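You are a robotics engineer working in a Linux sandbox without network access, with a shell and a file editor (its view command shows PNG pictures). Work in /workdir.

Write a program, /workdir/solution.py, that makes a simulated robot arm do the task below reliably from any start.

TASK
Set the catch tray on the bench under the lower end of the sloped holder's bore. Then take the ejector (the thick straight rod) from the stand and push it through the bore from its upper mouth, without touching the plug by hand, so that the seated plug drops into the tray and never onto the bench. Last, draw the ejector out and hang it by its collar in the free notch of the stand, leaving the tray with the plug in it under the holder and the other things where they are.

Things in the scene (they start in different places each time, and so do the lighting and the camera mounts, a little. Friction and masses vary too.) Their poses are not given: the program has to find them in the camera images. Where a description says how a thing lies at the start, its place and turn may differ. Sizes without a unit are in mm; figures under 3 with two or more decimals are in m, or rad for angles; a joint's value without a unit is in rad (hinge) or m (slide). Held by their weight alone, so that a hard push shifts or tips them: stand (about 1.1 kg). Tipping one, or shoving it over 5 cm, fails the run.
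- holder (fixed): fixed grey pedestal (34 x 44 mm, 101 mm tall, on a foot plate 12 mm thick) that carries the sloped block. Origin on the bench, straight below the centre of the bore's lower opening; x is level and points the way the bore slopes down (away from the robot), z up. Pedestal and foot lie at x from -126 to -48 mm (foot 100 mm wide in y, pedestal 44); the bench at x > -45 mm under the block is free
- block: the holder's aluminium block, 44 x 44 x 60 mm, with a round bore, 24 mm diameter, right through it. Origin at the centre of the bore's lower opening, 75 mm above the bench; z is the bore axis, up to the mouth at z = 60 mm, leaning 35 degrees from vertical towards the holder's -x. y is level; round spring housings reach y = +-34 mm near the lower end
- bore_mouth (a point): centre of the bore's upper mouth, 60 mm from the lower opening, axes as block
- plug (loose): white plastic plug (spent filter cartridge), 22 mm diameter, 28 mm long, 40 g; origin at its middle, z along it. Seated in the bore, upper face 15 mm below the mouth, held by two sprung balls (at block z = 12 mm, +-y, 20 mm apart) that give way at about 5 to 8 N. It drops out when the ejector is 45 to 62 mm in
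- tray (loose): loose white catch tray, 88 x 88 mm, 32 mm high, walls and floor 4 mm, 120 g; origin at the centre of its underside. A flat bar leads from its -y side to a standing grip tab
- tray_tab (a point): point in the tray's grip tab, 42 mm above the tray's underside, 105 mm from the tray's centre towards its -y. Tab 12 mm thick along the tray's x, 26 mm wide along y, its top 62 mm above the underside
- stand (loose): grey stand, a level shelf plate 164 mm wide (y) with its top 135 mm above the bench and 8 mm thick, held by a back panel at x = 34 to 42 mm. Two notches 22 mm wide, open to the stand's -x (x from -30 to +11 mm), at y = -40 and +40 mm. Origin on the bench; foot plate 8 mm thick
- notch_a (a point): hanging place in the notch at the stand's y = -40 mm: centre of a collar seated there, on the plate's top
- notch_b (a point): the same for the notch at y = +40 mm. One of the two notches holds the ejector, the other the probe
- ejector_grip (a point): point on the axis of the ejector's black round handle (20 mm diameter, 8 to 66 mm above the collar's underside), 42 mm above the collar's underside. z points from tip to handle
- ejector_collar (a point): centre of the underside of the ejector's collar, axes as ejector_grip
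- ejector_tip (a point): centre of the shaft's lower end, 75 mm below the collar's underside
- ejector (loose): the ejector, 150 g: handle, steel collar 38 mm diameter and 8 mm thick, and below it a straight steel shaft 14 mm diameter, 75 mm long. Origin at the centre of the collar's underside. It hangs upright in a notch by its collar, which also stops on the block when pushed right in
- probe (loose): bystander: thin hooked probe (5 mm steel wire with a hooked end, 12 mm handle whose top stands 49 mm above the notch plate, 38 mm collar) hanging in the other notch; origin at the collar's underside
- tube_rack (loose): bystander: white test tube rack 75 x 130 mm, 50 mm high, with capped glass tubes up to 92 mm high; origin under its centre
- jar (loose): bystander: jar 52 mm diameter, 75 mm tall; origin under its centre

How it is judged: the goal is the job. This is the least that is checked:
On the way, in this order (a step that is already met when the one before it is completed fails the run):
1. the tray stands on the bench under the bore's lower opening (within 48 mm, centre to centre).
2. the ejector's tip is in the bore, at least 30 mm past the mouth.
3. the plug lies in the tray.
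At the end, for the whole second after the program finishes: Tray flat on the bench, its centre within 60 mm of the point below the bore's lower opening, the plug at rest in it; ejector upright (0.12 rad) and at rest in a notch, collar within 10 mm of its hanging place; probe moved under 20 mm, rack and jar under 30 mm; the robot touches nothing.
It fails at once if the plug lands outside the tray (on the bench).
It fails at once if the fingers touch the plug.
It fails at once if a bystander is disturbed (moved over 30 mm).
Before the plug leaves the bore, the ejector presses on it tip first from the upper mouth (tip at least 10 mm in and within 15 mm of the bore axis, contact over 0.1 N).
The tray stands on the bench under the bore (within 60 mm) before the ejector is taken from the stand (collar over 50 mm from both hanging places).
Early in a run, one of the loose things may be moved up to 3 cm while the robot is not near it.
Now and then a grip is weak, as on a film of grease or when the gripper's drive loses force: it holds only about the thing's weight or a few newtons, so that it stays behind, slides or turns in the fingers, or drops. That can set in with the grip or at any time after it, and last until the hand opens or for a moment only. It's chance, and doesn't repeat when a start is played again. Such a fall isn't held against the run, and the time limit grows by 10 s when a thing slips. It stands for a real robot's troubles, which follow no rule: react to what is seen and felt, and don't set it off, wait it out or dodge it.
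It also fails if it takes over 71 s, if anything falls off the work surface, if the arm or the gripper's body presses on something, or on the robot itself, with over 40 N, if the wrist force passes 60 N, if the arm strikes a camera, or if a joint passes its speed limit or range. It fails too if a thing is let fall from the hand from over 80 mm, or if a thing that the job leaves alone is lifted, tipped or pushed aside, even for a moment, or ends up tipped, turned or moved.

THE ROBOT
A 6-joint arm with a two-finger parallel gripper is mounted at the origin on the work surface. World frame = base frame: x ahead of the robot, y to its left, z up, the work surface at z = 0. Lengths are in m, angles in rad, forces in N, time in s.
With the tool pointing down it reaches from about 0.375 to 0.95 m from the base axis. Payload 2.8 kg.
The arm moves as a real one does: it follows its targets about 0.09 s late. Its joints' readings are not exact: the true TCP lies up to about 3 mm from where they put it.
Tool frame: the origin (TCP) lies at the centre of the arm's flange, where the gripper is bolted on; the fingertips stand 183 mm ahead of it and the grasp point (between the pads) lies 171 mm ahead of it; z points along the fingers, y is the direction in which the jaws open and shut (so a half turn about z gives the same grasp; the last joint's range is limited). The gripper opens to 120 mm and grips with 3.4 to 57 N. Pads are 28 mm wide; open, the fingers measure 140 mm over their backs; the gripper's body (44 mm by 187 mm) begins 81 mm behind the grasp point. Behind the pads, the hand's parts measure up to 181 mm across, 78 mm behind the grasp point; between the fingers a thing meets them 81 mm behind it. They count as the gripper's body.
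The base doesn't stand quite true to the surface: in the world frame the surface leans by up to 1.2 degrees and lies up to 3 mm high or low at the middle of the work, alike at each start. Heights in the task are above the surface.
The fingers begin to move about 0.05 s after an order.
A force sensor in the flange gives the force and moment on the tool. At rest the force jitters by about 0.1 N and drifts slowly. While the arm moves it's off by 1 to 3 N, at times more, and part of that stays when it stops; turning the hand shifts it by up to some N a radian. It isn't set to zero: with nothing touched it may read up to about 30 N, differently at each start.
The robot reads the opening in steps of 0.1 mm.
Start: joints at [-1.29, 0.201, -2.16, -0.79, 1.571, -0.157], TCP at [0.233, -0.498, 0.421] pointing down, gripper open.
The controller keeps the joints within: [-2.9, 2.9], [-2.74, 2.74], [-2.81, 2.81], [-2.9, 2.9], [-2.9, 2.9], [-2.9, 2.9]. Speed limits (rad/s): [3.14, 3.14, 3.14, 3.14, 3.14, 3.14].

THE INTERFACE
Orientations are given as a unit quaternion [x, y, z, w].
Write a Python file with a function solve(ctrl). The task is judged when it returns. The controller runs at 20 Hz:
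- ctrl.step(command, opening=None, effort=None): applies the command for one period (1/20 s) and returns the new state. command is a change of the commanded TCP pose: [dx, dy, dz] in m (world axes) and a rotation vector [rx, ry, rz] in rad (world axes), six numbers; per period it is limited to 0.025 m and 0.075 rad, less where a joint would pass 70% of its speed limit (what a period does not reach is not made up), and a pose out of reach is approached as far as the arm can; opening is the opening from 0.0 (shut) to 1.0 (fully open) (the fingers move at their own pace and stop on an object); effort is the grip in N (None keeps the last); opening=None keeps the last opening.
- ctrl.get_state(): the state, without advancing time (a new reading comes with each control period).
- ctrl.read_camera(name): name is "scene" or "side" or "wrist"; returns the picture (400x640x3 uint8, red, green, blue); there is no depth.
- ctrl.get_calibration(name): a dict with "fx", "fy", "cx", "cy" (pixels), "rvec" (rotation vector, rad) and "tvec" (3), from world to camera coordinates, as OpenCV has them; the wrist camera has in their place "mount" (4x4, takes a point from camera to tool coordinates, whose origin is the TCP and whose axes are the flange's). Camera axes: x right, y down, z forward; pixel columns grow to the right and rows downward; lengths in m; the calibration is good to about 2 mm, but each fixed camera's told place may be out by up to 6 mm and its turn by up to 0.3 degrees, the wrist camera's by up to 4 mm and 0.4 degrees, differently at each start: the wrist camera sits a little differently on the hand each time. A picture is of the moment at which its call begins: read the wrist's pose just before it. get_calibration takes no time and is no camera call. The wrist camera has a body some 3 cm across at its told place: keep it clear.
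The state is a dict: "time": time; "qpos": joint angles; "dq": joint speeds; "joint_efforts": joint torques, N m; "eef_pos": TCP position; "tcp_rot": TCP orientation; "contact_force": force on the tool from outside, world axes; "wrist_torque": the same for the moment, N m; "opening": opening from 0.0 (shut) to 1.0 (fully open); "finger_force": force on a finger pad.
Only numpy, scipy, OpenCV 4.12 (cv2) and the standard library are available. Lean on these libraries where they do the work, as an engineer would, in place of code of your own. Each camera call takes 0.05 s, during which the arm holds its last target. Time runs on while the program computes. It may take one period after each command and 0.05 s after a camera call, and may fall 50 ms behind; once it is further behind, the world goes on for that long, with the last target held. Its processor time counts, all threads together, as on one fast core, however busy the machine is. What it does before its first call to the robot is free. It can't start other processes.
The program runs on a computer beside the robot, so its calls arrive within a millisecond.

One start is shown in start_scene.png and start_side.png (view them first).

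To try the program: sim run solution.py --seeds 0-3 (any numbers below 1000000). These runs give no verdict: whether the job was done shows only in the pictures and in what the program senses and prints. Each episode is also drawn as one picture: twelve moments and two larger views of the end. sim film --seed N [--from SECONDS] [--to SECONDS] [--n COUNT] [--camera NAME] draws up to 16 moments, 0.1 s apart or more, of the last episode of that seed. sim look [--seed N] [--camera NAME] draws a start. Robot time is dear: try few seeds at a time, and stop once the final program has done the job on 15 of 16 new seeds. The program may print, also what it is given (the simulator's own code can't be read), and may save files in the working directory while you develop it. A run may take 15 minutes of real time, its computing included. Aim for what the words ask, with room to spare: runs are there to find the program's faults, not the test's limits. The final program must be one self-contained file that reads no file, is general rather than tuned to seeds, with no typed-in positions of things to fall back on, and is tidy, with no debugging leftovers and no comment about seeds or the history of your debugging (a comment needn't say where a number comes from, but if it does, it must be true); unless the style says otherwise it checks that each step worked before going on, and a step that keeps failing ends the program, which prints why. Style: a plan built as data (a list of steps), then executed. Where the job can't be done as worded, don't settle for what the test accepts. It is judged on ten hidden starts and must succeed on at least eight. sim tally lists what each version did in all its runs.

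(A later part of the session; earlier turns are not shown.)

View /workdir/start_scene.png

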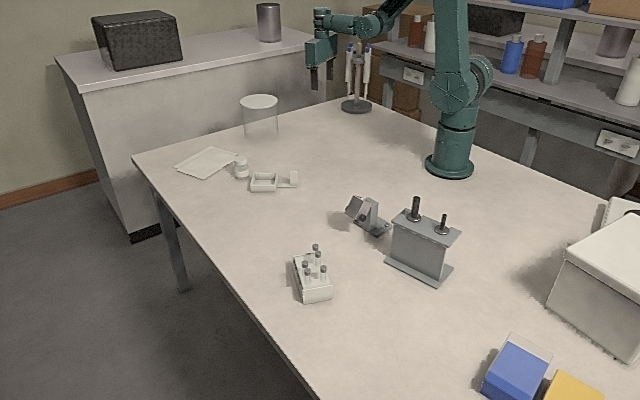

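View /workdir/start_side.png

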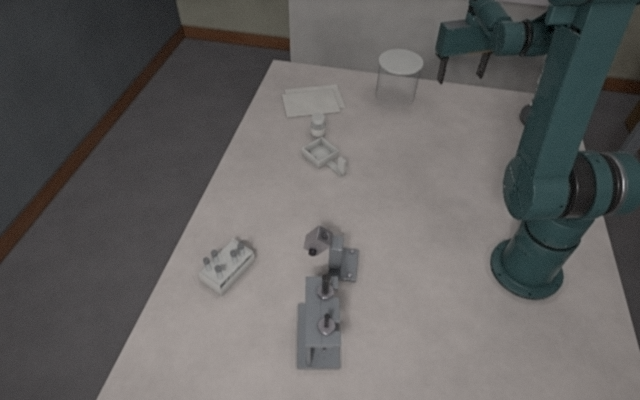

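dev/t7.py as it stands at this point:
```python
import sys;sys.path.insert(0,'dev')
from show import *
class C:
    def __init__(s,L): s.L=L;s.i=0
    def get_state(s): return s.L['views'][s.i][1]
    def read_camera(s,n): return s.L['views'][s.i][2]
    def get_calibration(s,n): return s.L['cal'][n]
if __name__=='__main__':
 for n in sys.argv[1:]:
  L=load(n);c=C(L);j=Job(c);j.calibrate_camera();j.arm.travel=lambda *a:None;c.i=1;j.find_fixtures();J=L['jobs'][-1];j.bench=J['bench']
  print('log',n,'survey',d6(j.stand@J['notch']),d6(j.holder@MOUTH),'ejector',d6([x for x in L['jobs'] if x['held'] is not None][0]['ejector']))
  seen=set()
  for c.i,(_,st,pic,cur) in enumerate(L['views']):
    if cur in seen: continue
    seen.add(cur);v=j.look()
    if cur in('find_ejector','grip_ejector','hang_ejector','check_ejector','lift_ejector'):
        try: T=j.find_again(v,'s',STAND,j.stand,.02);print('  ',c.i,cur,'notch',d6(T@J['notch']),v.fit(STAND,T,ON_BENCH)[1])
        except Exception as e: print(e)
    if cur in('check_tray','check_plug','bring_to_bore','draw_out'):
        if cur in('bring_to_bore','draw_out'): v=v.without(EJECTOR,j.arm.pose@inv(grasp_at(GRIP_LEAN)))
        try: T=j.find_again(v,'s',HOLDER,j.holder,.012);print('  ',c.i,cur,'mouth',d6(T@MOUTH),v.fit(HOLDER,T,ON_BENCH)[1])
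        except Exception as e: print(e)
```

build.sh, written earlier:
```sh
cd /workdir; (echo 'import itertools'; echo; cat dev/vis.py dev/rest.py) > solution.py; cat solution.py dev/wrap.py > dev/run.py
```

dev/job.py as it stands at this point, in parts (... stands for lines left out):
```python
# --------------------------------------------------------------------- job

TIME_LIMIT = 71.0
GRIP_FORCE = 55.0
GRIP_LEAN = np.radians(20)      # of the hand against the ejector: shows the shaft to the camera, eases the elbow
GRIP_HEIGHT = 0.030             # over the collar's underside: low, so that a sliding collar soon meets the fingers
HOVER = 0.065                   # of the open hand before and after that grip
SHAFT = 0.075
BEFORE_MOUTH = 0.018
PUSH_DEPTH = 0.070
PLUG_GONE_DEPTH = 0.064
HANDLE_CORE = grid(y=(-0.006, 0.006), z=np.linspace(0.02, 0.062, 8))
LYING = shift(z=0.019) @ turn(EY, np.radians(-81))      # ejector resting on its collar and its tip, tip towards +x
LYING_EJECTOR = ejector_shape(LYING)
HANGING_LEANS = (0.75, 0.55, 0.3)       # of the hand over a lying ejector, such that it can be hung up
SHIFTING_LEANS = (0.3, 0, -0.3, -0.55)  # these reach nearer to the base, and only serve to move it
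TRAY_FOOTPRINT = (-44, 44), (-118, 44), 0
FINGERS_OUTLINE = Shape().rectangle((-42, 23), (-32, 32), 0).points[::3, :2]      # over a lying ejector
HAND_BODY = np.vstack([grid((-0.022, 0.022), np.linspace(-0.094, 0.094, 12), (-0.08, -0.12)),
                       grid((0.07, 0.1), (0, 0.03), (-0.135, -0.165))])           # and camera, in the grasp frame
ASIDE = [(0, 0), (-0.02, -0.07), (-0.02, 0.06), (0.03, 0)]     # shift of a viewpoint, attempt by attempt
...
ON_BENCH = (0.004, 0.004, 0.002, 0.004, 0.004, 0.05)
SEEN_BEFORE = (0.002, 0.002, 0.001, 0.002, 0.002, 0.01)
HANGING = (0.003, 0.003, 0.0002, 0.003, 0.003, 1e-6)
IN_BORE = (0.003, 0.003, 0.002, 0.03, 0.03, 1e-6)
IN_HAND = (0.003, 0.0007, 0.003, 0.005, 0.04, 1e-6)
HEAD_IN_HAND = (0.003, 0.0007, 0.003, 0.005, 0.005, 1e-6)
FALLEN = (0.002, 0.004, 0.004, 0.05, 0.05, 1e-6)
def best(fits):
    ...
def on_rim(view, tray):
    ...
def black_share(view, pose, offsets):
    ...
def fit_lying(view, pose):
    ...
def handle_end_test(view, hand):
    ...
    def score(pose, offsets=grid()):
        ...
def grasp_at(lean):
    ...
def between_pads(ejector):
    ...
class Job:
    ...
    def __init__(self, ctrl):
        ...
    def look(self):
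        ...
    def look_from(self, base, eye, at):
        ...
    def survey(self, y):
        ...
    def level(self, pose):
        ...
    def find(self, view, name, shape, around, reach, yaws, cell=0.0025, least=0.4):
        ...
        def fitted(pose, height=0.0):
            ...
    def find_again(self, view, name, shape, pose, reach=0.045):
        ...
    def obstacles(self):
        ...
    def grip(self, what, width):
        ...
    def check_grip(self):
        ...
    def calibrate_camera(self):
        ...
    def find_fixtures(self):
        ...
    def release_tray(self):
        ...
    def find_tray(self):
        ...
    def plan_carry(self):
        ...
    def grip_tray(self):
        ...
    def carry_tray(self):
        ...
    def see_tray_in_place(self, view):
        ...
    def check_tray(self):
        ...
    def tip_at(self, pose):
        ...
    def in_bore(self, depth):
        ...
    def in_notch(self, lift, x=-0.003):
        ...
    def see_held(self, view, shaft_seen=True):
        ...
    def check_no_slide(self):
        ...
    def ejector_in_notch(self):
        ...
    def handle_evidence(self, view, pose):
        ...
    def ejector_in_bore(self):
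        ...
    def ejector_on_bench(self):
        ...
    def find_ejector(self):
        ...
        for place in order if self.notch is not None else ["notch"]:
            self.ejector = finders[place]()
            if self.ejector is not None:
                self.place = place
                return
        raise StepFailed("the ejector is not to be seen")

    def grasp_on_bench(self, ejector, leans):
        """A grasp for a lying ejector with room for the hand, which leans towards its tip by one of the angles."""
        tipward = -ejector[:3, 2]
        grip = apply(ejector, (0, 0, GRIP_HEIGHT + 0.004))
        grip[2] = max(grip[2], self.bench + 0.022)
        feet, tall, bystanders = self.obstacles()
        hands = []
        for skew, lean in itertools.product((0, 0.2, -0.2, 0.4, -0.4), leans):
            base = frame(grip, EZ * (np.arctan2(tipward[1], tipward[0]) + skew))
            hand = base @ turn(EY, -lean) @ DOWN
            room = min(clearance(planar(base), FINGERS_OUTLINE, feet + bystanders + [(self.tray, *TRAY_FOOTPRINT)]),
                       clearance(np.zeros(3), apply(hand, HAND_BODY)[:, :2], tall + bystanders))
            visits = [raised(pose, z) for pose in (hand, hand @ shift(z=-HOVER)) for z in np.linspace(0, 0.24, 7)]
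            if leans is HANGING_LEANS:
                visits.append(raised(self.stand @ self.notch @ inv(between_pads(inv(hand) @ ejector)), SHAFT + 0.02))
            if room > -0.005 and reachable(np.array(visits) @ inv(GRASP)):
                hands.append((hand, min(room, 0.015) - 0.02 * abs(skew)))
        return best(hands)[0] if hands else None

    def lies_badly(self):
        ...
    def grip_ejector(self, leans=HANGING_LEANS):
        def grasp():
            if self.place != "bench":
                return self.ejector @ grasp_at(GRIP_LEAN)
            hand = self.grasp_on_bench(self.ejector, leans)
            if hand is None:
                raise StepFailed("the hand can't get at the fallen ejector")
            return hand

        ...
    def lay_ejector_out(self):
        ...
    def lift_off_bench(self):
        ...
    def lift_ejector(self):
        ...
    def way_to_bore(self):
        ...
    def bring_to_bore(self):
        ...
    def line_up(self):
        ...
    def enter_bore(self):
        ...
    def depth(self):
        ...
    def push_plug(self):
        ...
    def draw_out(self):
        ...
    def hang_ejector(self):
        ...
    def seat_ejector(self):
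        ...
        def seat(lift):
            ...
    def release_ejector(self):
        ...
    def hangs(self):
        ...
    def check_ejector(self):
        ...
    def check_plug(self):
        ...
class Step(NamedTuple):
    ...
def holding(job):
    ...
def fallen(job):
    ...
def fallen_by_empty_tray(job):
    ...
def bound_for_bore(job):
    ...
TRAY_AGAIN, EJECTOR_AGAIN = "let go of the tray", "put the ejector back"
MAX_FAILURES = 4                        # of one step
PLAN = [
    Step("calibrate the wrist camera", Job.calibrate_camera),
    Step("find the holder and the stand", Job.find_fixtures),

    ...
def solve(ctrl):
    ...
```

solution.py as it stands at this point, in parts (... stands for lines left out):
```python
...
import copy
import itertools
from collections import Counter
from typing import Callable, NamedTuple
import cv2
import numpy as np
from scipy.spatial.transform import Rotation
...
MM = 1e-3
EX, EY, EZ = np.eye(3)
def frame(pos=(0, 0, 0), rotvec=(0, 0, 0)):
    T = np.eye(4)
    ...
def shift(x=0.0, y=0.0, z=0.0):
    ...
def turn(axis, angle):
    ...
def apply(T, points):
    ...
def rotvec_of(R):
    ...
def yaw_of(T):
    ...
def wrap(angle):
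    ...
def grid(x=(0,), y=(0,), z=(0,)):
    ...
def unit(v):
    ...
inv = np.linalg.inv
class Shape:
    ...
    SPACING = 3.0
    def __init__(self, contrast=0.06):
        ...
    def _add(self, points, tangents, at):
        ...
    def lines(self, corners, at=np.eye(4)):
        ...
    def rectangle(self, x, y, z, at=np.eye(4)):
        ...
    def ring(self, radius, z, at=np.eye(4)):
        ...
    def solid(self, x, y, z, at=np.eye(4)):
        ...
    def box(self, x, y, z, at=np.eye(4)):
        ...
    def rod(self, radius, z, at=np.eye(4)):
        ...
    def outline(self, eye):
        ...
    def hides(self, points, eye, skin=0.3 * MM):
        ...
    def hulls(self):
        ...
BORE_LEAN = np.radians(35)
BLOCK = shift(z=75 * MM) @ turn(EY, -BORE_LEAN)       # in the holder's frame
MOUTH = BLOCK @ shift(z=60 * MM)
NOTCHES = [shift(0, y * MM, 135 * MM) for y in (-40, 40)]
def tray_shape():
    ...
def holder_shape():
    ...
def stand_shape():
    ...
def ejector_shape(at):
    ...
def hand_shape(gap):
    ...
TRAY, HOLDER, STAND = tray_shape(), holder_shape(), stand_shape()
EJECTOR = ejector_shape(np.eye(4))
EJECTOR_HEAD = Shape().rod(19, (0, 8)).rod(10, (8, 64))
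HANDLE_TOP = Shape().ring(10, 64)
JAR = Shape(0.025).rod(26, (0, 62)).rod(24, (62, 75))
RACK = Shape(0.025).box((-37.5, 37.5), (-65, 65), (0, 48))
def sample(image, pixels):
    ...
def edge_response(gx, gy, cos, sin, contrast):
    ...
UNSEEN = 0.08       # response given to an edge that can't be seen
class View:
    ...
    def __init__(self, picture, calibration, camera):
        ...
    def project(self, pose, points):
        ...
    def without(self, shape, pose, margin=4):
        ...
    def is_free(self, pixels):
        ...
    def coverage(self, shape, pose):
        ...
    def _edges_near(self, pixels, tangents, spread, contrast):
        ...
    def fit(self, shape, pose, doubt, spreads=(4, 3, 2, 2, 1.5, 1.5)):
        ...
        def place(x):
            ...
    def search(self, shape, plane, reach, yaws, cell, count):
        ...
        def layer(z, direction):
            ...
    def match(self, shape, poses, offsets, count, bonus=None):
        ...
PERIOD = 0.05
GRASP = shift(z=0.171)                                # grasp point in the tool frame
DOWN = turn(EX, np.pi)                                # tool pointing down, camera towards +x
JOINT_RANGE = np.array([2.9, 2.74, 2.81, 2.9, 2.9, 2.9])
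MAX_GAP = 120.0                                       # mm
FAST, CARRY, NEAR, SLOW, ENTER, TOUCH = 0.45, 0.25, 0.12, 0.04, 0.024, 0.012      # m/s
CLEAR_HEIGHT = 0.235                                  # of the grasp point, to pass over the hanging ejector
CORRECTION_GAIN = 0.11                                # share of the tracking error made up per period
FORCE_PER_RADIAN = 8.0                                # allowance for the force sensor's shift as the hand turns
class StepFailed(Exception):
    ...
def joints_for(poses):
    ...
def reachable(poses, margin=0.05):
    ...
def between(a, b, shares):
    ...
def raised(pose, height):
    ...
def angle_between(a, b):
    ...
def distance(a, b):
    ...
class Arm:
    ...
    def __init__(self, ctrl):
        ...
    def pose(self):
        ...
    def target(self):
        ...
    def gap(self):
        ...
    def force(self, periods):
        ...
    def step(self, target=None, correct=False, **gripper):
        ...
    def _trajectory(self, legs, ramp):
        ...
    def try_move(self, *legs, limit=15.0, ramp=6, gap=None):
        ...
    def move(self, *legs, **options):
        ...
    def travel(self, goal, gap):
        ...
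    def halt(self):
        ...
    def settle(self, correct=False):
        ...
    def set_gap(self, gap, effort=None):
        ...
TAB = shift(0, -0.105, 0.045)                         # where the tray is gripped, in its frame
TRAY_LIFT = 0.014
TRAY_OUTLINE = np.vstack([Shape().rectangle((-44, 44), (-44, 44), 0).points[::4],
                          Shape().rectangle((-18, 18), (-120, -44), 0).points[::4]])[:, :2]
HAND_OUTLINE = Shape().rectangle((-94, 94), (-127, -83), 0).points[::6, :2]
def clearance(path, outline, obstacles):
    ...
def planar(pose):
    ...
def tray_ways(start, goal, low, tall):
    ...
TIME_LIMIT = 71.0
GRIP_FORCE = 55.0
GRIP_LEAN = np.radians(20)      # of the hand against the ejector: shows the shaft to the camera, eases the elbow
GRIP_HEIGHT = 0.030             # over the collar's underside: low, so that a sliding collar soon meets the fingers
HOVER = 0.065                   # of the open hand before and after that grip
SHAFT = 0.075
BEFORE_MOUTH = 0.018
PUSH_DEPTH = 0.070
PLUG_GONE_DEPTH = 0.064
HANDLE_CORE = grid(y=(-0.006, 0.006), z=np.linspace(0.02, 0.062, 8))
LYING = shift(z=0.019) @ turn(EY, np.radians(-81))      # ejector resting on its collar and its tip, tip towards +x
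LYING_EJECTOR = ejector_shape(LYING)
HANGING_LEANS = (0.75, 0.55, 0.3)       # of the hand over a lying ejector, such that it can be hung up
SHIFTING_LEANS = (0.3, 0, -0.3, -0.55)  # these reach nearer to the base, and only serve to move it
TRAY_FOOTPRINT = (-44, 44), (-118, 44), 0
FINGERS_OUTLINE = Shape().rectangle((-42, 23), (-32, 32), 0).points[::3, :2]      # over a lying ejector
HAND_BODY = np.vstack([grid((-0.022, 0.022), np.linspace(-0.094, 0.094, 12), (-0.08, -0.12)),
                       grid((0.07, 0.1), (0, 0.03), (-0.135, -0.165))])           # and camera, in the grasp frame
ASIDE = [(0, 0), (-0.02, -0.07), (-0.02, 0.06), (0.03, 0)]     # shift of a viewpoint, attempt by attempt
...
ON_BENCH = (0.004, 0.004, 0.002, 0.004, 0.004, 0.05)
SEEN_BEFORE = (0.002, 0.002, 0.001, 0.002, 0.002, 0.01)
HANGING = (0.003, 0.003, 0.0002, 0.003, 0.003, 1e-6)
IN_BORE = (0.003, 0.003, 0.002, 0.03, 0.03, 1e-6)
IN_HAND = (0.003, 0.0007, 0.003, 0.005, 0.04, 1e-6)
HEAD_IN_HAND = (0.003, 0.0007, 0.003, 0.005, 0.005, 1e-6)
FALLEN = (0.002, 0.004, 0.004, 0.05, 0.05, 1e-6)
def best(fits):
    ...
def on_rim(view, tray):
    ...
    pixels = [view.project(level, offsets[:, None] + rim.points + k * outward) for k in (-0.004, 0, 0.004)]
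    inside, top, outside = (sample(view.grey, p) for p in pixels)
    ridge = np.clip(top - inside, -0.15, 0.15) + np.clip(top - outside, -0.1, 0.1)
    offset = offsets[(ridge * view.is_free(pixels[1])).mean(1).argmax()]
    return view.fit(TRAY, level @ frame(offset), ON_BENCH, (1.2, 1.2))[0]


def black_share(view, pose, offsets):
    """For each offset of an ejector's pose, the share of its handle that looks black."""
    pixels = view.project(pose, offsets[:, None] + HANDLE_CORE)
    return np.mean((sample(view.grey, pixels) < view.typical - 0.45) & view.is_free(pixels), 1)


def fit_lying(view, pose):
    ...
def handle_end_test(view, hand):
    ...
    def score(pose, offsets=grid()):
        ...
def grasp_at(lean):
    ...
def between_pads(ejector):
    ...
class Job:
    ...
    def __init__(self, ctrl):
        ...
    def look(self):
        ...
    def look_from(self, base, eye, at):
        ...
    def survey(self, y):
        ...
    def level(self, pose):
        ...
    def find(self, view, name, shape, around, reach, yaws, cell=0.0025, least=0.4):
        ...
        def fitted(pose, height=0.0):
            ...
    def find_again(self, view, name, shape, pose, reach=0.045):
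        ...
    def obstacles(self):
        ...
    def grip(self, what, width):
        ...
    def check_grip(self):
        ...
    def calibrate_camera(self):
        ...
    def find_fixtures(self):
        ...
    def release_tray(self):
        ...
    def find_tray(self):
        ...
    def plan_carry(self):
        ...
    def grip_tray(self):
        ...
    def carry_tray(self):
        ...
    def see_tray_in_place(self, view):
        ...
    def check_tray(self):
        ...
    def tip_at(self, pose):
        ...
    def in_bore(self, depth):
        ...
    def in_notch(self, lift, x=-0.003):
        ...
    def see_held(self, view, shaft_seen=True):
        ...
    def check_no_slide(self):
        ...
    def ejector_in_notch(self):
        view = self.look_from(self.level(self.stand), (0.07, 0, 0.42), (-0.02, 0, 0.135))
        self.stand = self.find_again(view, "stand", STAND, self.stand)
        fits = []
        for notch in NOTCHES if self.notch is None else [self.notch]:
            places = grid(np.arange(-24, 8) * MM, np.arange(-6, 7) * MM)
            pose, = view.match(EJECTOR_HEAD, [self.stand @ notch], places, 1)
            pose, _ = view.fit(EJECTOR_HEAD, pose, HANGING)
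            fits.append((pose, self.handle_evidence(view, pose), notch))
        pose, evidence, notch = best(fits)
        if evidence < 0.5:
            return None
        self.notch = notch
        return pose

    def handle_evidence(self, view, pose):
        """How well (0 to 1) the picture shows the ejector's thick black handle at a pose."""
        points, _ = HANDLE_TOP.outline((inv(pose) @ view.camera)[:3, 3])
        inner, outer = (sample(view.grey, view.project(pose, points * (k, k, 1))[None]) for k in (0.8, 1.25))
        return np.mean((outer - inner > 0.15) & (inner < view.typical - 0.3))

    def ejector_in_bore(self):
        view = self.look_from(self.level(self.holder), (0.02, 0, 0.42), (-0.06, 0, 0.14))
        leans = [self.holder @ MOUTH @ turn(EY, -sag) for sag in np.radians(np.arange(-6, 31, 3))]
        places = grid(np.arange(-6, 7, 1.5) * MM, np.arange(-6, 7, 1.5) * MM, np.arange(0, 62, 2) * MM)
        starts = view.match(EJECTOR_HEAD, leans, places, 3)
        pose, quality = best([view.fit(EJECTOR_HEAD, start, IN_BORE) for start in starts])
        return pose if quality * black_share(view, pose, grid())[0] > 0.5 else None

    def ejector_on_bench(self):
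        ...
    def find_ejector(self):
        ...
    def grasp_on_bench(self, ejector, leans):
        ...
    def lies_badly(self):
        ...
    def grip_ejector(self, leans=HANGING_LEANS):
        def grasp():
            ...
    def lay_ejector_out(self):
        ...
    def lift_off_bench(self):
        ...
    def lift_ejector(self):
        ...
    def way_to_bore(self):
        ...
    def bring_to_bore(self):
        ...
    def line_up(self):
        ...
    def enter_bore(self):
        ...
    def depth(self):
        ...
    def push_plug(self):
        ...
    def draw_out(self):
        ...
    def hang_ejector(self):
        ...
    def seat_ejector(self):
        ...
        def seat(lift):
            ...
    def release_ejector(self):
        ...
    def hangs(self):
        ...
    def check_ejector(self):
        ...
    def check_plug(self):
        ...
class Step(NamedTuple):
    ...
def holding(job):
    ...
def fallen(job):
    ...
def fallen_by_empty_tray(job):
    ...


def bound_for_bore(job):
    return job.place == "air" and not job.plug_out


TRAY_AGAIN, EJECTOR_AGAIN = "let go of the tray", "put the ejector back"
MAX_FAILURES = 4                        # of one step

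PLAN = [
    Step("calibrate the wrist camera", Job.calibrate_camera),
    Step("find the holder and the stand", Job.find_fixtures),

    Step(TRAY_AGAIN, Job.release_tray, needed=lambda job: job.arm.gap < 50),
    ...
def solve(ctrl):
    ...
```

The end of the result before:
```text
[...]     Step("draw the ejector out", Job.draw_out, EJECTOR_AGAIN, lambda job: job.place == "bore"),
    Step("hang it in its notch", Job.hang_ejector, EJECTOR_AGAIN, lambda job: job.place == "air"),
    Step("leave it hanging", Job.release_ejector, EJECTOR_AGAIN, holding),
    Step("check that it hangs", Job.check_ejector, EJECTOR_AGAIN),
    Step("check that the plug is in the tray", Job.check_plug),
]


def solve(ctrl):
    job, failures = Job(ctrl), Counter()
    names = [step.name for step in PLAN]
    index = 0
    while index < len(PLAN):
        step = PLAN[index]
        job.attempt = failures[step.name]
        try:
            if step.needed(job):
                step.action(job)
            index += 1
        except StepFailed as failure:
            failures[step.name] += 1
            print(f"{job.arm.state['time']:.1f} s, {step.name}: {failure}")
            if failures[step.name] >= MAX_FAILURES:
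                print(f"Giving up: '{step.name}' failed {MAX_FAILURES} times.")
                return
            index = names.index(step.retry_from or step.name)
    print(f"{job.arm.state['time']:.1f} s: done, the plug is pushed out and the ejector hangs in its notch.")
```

```bash
cd /workdir && python3 - <<'E'
s=open('dev/job.py').read()
i=s.index('    def handle_evidence');j=s.index('    def ejector_in_bore')
body=s[i:j];s=s[:i]+s[j:]
body='\n'.join(l[4:] for l in body.splitlines()).replace('(self, ','(').rstrip()+'\n\n\n'
s=s.replace('def black_share',body+'def black_share').replace('self.handle_evidence','handle_evidence')
s='\n\n'+s
open('dev/job.py','w').write(s)
s=open('dev/arm.py').read();open('dev/arm.py','w').write(s.rstrip()+'\n')
s=open('dev/vis.py').read();open('dev/vis.py','w').write(s.rstrip()+'\n')
E
sh dev/build.sh; grep -n -B4 -- "^# ------.* \(arm\|job\)$" solution.py; sim run solution.py --seeds 20-23
```

```text
366-            found.append((pose @ frame(offsets[scores.argmax()]), scores.max()))
367-        return [pose for pose, _ in sorted(found, key=lambda item: -item[1])[:count]]
368-
369-
370:# --------------------------------------------------------------------- arm
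--
595-    cost = seconds + 30 * (np.maximum(1 - room / 0.045, 0) ** 3).mean(1) + 50 * (room.min(1) < 0.004)
596-    return ways[np.argsort(cost)]
597-
598-
599:# --------------------------------------------------------------------- job
seed 20: ran (39.08 s, 2.02 s of it while the program computed)
  peaks (forces smoothed over 0.04 s; joint_speed as a share of its limit): {'wrist_N': 7.54, 'joint_speed': 0.57}
  printed:
    37.4 s: done, the plug is pushed out and the ejector hangs in its notch.
seed 21: ran (47.3 s, 1.8 s of it while the program computed)
  peaks (forces smoothed over 0.04 s; joint_speed as a share of its limit): {'wrist_N': 6.26, 'joint_speed': 0.55}
  printed:
    22.2 s, lift the ejector: the ejector slides in the fingers
    45.8 s: done, the plug is pushed out and the ejector hangs in its notch.
seed 22: ran (42.83 s, 1.98 s of it while the program computed)
  peaks (forces smoothed over 0.04 s; joint_speed as a share of its limit): {'wrist_N': 7.07, 'joint_speed': 0.51}
  printed:
    41.3 s: done, the plug is pushed out and the ejector hangs in its notch.
seed 23: ran (48.76 s, 2.36 s of it while the program computed)
  peaks (forces smoothed over 0.04 s; joint_speed as a share of its limit): {'wrist_N': 5.0, 'joint_speed': 0.56}
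  printed:
    8.6 s, carry the tray under the bore: the grip has lost its force
    47.3 s: done, the plug is pushed out and the ejector hangs in its notch.
seed 20 drawn, picture: /workdir/pics/film_43_20.png
seed 21 drawn, picture: /workdir/pics/film_43_21.png
seed 22 drawn, picture: /workdir/pics/film_43_22.png
seed 23 drawn, picture: /workdir/pics/film_43_23.png
4 run
```

View /workdir/pics/film_43_21.png

```bash
cd /workdir && sim run solution.py --seeds 24-27
```

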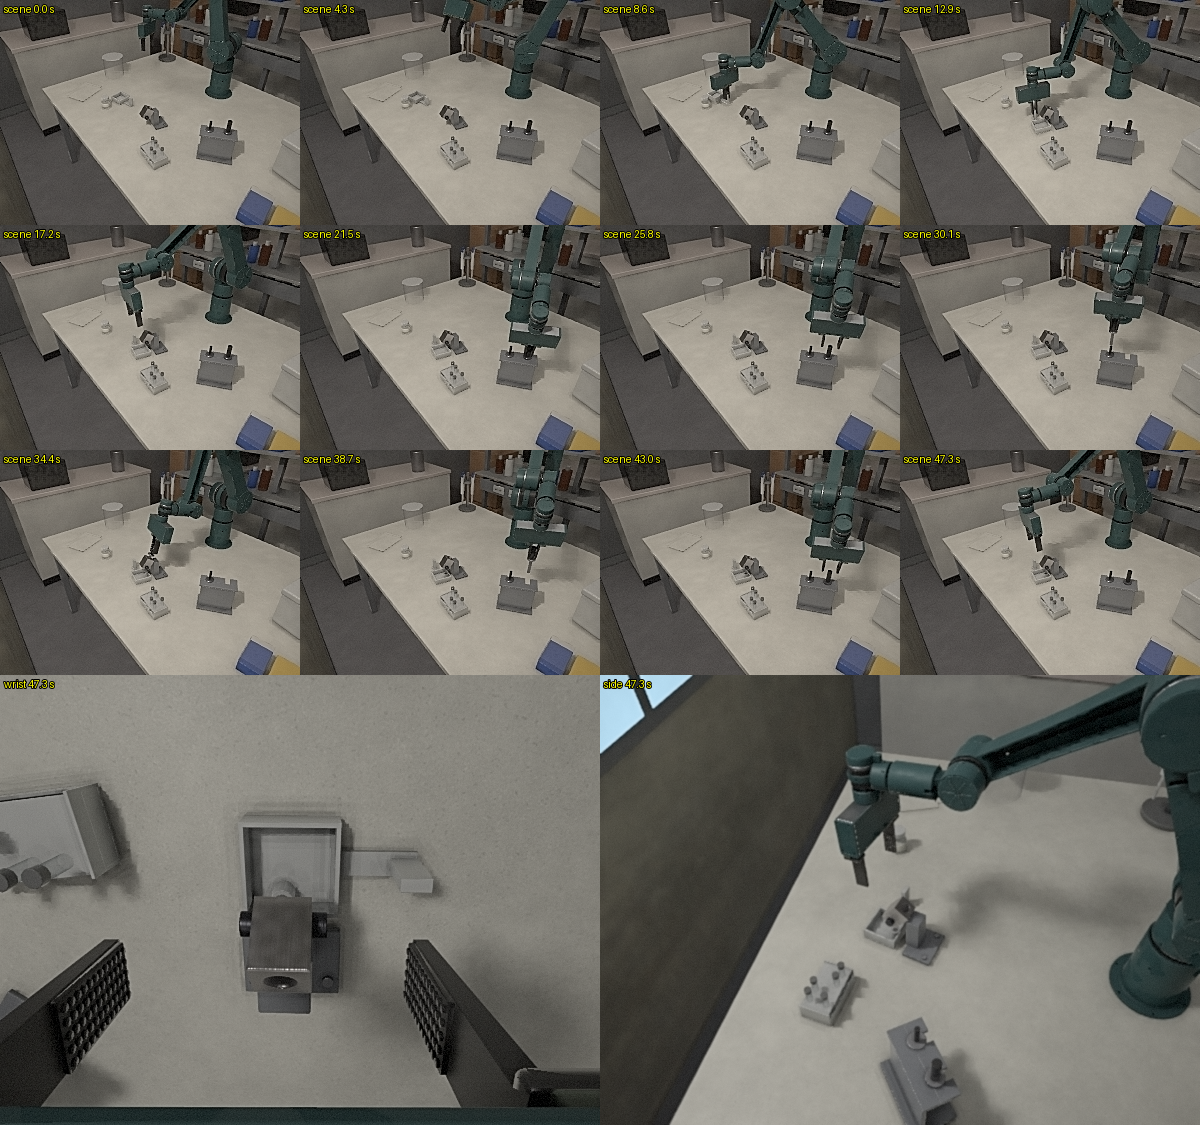

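```text
seed 24: ran (38.23 s, 2.02 s of it while the program computed)
  peaks (forces smoothed over 0.04 s; joint_speed as a share of its limit): {'wrist_N': 8.85, 'joint_speed': 0.57}
  printed:
    36.6 s: done, the plug is pushed out and the ejector hangs in its notch.
seed 25: ran (56.15 s, 2.15 s of it while the program computed)
  peaks (forces smoothed over 0.04 s; joint_speed as a share of its limit): {'wrist_N': 9.65, 'joint_speed': 0.5}
  printed:
    20.7 s, bring it to the bore: the way is out of the arm's reach
    31.8 s, bring it to the bore: the way is out of the arm's reach
    43.4 s, bring it to the bore: the way is out of the arm's reach
    54.9 s, bring it to the bore: the way is out of the arm's reach
    Giving up: 'bring it to the bore' failed 4 times.
seed 26: ran (38.31 s, 2.51 s of it while the program computed)
  peaks (forces smoothed over 0.04 s; joint_speed as a share of its limit): {'wrist_N': 11.92, 'joint_speed': 0.5}
  printed:
    36.7 s: done, the plug is pushed out and the ejector hangs in its notch.
seed 27: ran (42.52 s, 1.87 s of it while the program computed)
  peaks (forces smoothed over 0.04 s; joint_speed as a share of its limit): {'wrist_N': 8.45, 'joint_speed': 0.5}
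  printed:
    41.0 s: done, the plug is pushed out and the ejector hangs in its notch.
seed 24 drawn, picture: /workdir/pics/film_47_24.png
seed 25 drawn, picture: /workdir/pics/film_47_25.png
seed 26 drawn, picture: /workdir/pics/film_47_26.png
seed 27 drawn, picture: /workdir/pics/film_47_27.png
4 run
```

```bash
cd /workdir && sed 's/^MAX_FAILURES = 4/MAX_FAILURES = 1/' dev/run.py > dev/run_25.py && sim run dev/run_25.py --seeds 25 | tail -6; cat > dev/t32.py <<'E'
import sys;sys.path.insert(0,'dev')
from t7 import *
np.set_printoptions(precision=2)
L=load(33);j=Job(C(L));vars(j).update(L['jobs'][-1])
print(d6(j.stand),d6(j.holder),j.notch[1,3],d6(DOWN@j.held))
w=[j.in_notch(SHAFT+.017)]+j.way_to_bore()+[j.in_bore(-.018),j.in_bore(.07)]
for a,b in zip(w,w[1:]):
    print(d6(a));print(joints_for(between(a,b,np.linspace(0,1,5))@inv(GRASP)))
E
python3 dev/t32.py
```

```text
  printed:
    21.1 s, bring it to the bore: the way is out of the arm's reach
    Giving up: 'bring it to the bore' failed 1 times.
    log 33 calibrate_camera@0 find_fixtures@0 find_tray@3 grip_tray@5 carry_tray@8 release_tray@11 check_tray@12 find_ejector@15 grip_ejector@17 lift_ejector@19 bring_to_bore@21
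seed 25 drawn, picture: /workdir/pics/film_48_25.png
1 run
[464.85 391.73  -2.32  -0.13  -0.38   8.55] [486.13 -47.54   0.52  -0.51   0.2   -4.6 ] 0.04 [ 10.08  -0.   -26.3   -0.   -20.14   0.  ]
[455.54 430.78 252.84 180.    20.14   8.55]
[[ 0.57  0.43 -1.65 -0.19  1.71  0.4 ]
 [ 0.58  0.41 -1.68 -0.2   1.71  0.4 ]
 [ 0.58  0.39 -1.72 -0.21  1.72  0.41]
 [ 0.59  0.36 -1.75 -0.23  1.72  0.42]
 [ 0.6   0.34 -1.79 -0.24  1.72  0.43]]
[404.11 423.04 252.84 180.    20.14   8.55]
[[ 0.6   0.34 -1.79 -0.24  1.72  0.43]
 [ 0.56  0.31 -1.83 -0.24  1.71  0.39]
 [ 0.52  0.28 -1.87 -0.25  1.7   0.35]
 [ 0.48  0.25 -1.9  -0.25  1.68  0.31]
 [ 0.43  0.23 -1.93 -0.25  1.67  0.27]]
[420.48 314.26 253.09 180.    20.14   8.55]
[[ 0.43  0.23 -1.93 -0.25  1.67  0.27]
 [ 0.31  0.05 -2.21 -0.49  1.6   0.21]
 [ 0.14 -0.09 -2.45 -0.74  1.55  0.11]
 [-0.08 -0.17 -2.65 -1.02  1.56 -0.06]
 [-0.37 -0.13 -2.81 -1.37  1.64 -0.28]]
[370.66 -36.11 242.11 179.48 -14.66  -4.47]
[[-0.37 -0.13 -2.81 -1.37  1.64 -0.28]
 [-0.37 -0.08 -2.82 -1.41  1.63 -0.28]
 [-0.37 -0.04 -2.81 -1.45  1.63 -0.28]
 [-0.36 -0.   -2.81 -1.49  1.63 -0.28]
 [-0.36  0.04 -2.81 -1.53  1.63 -0.27]]
[383.16 -37.28 224.05 179.48 -14.66  -4.47]
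[[-0.36  0.04 -2.81 -1.53  1.63 -0.27]
 [-0.35  0.18 -2.8  -1.66  1.63 -0.26]
 [-0.34  0.32 -2.78 -1.78  1.63 -0.25]
 [-0.33  0.44 -2.75 -1.87  1.63 -0.25]
 [-0.32  0.54 -2.72 -1.93  1.62 -0.24]]
```

```bash
cd /workdir && python3 - <<'E'
s=open('dev/job.py').read()
def rep(a,b):
    global s
    assert s.count(a)==1,(s.count(a),a)
    s=s.replace(a,b)
rep('GRIP_LEAN = np.radians(20)      # of the hand against the ejector: shows the shaft to the camera, eases the elbow',
    'GRIP_LEANS = np.radians([20, 24, 28, 32, 36])       # of the hand against the ejector: shows the shaft to the camera')
rep('''                return self.ejector @ grasp_at(GRIP_LEAN)
''','''                return self.ejector @ self.working_grasp()
''')
rep('''    def grasp_on_bench(self''','''    def working_grasp(self):
        """The least leaning grasp that leaves the elbow room at the bore: a holder near the base needs more lean."""
        along_bore = np.array([self.holder @ MOUTH @ shift(z=z) for z in np.linspace(0, SHAFT + 0.04, 6)])
        for lean in GRIP_LEANS:
            if reachable(along_bore @ grasp_at(lean) @ inv(GRASP)):
                return grasp_at(lean)
        raise StepFailed("the bore is out of the arm's reach")

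    def grasp_on_bench(self''')
open('dev/job.py','w').write(s)
E
sh dev/build.sh
cat > dev/t33.py <<'E'
import sys;sys.path.insert(0,'dev')
from t7 import *
L=load(33);rng=np.random.default_rng(int(sys.argv[1]));U=rng.uniform
def mv(self,*legs,ramp=6,**k):
    t=self._trajectory(legs,ramp);self.T+=len(t)*.05+.2;self.targets=[t[-1]]*3;return True
Arm.try_move=mv;Arm.set_gap=lambda *a,**k:None;Arm.pose=property(lambda s:s.targets[-1] if hasattr(s,'targets') else tool(s.state)@GRASP)
Arm.gap=property(lambda s:12 if s.g else 20)
Job.look=lambda s:None;Job.check_no_slide=Job.check_grip=lambda s:None;Job.grip=lambda *a:None
fails=Counter();leans=Counter();N=0
while N<400:
    j=Job(C(L));a=j.arm;a.T=0;a.g=1
    P=lambda x,y,yaw:frame((U(*x),U(*y),0),EZ*np.radians(U(*yaw)))
    j.holder=P((.46,.74),(-.15,.15),(-22,22));j.stand=P((.35,.62),(.16,.43),(-15,48));j.tray=P((.42,.70),(-.40,-.15),(-110,110))
    j.rack=shift(.8,.2);j.jars=[shift(.72,-.25)];j.notch=NOTCHES[rng.integers(2)]
    f,t,b=j.obstacles()
    if distance(j.holder@shift(-.06),j.stand)<.22 or clearance(planar(j.tray),TRAY_OUTLINE,f+b)<.03: continue
    N+=1;st=''
    try:
        st='survey';j.survey(.13);j.survey(-.27)
        st='plan';j.carry=j.plan_carry()
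        st='hover';a.travel(frame(0.015*j.tray[:3,1]+0.11*EZ)@j.carry[0],80);a.move((raised(j.carry[0],.05),CARRY),(j.carry[0],NEAR))
        st='carry';j.carry_tray();j.release_tray()
        st='check';j.look_from(j.level(j.holder),(0.14,-0.02,0.37),(0,-0.01,0.05));vp=a.target
        st='notchlook';j.look_from(j.level(j.stand),(0.07,0,0.42),(-0.02,0,0.135))
        st='lean';g=j.working_grasp();leans[round(d6(DOWN@inv(g))[4])]+=1
        st='grip';h=j.stand@j.notch@g;a.travel(h@shift(z=-HOVER),56);a.move((h,NEAR));j.held=inv(g);a.g=0;j.lift_ejector()
        st='bore';j.bring_to_bore();j.enter_bore();a.move((j.in_bore(.07),SLOW));j.draw_out()
        st='back';a.move(*[(p,CARRY) for p in j.way_to_bore()[::-1][1:]]);a.move((j.in_notch(.09),NEAR));j.place='notch';j.release_ejector()
        st='end';j.look_from(j.level(j.stand),(0.07,0,0.42),(-0.02,0,0.135));a.travel(vp,120)
        st='borelook';j.look_from(j.level(j.holder),(0.02,0,0.42),(-0.06,0,0.14))
        st='boregrip';a.travel(j.holder@MOUTH@shift(z=.05)@g@shift(z=-HOVER),56)
    except StepFailed as e:
        fails[st]+=1
        if fails[st]<5: print(st,e,*[d6(T)[[0,1,5]].round() for T in(j.holder,j.stand,j.tray)])
print(fails,leans)
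E
time python3 dev/t33.py 0
```

```text
Counter() Counter({-20: 356, -24: 28, -28: 15, -32: 1})

real	0m39.155s
user	0m35.256s
sys	0m4.451s
```

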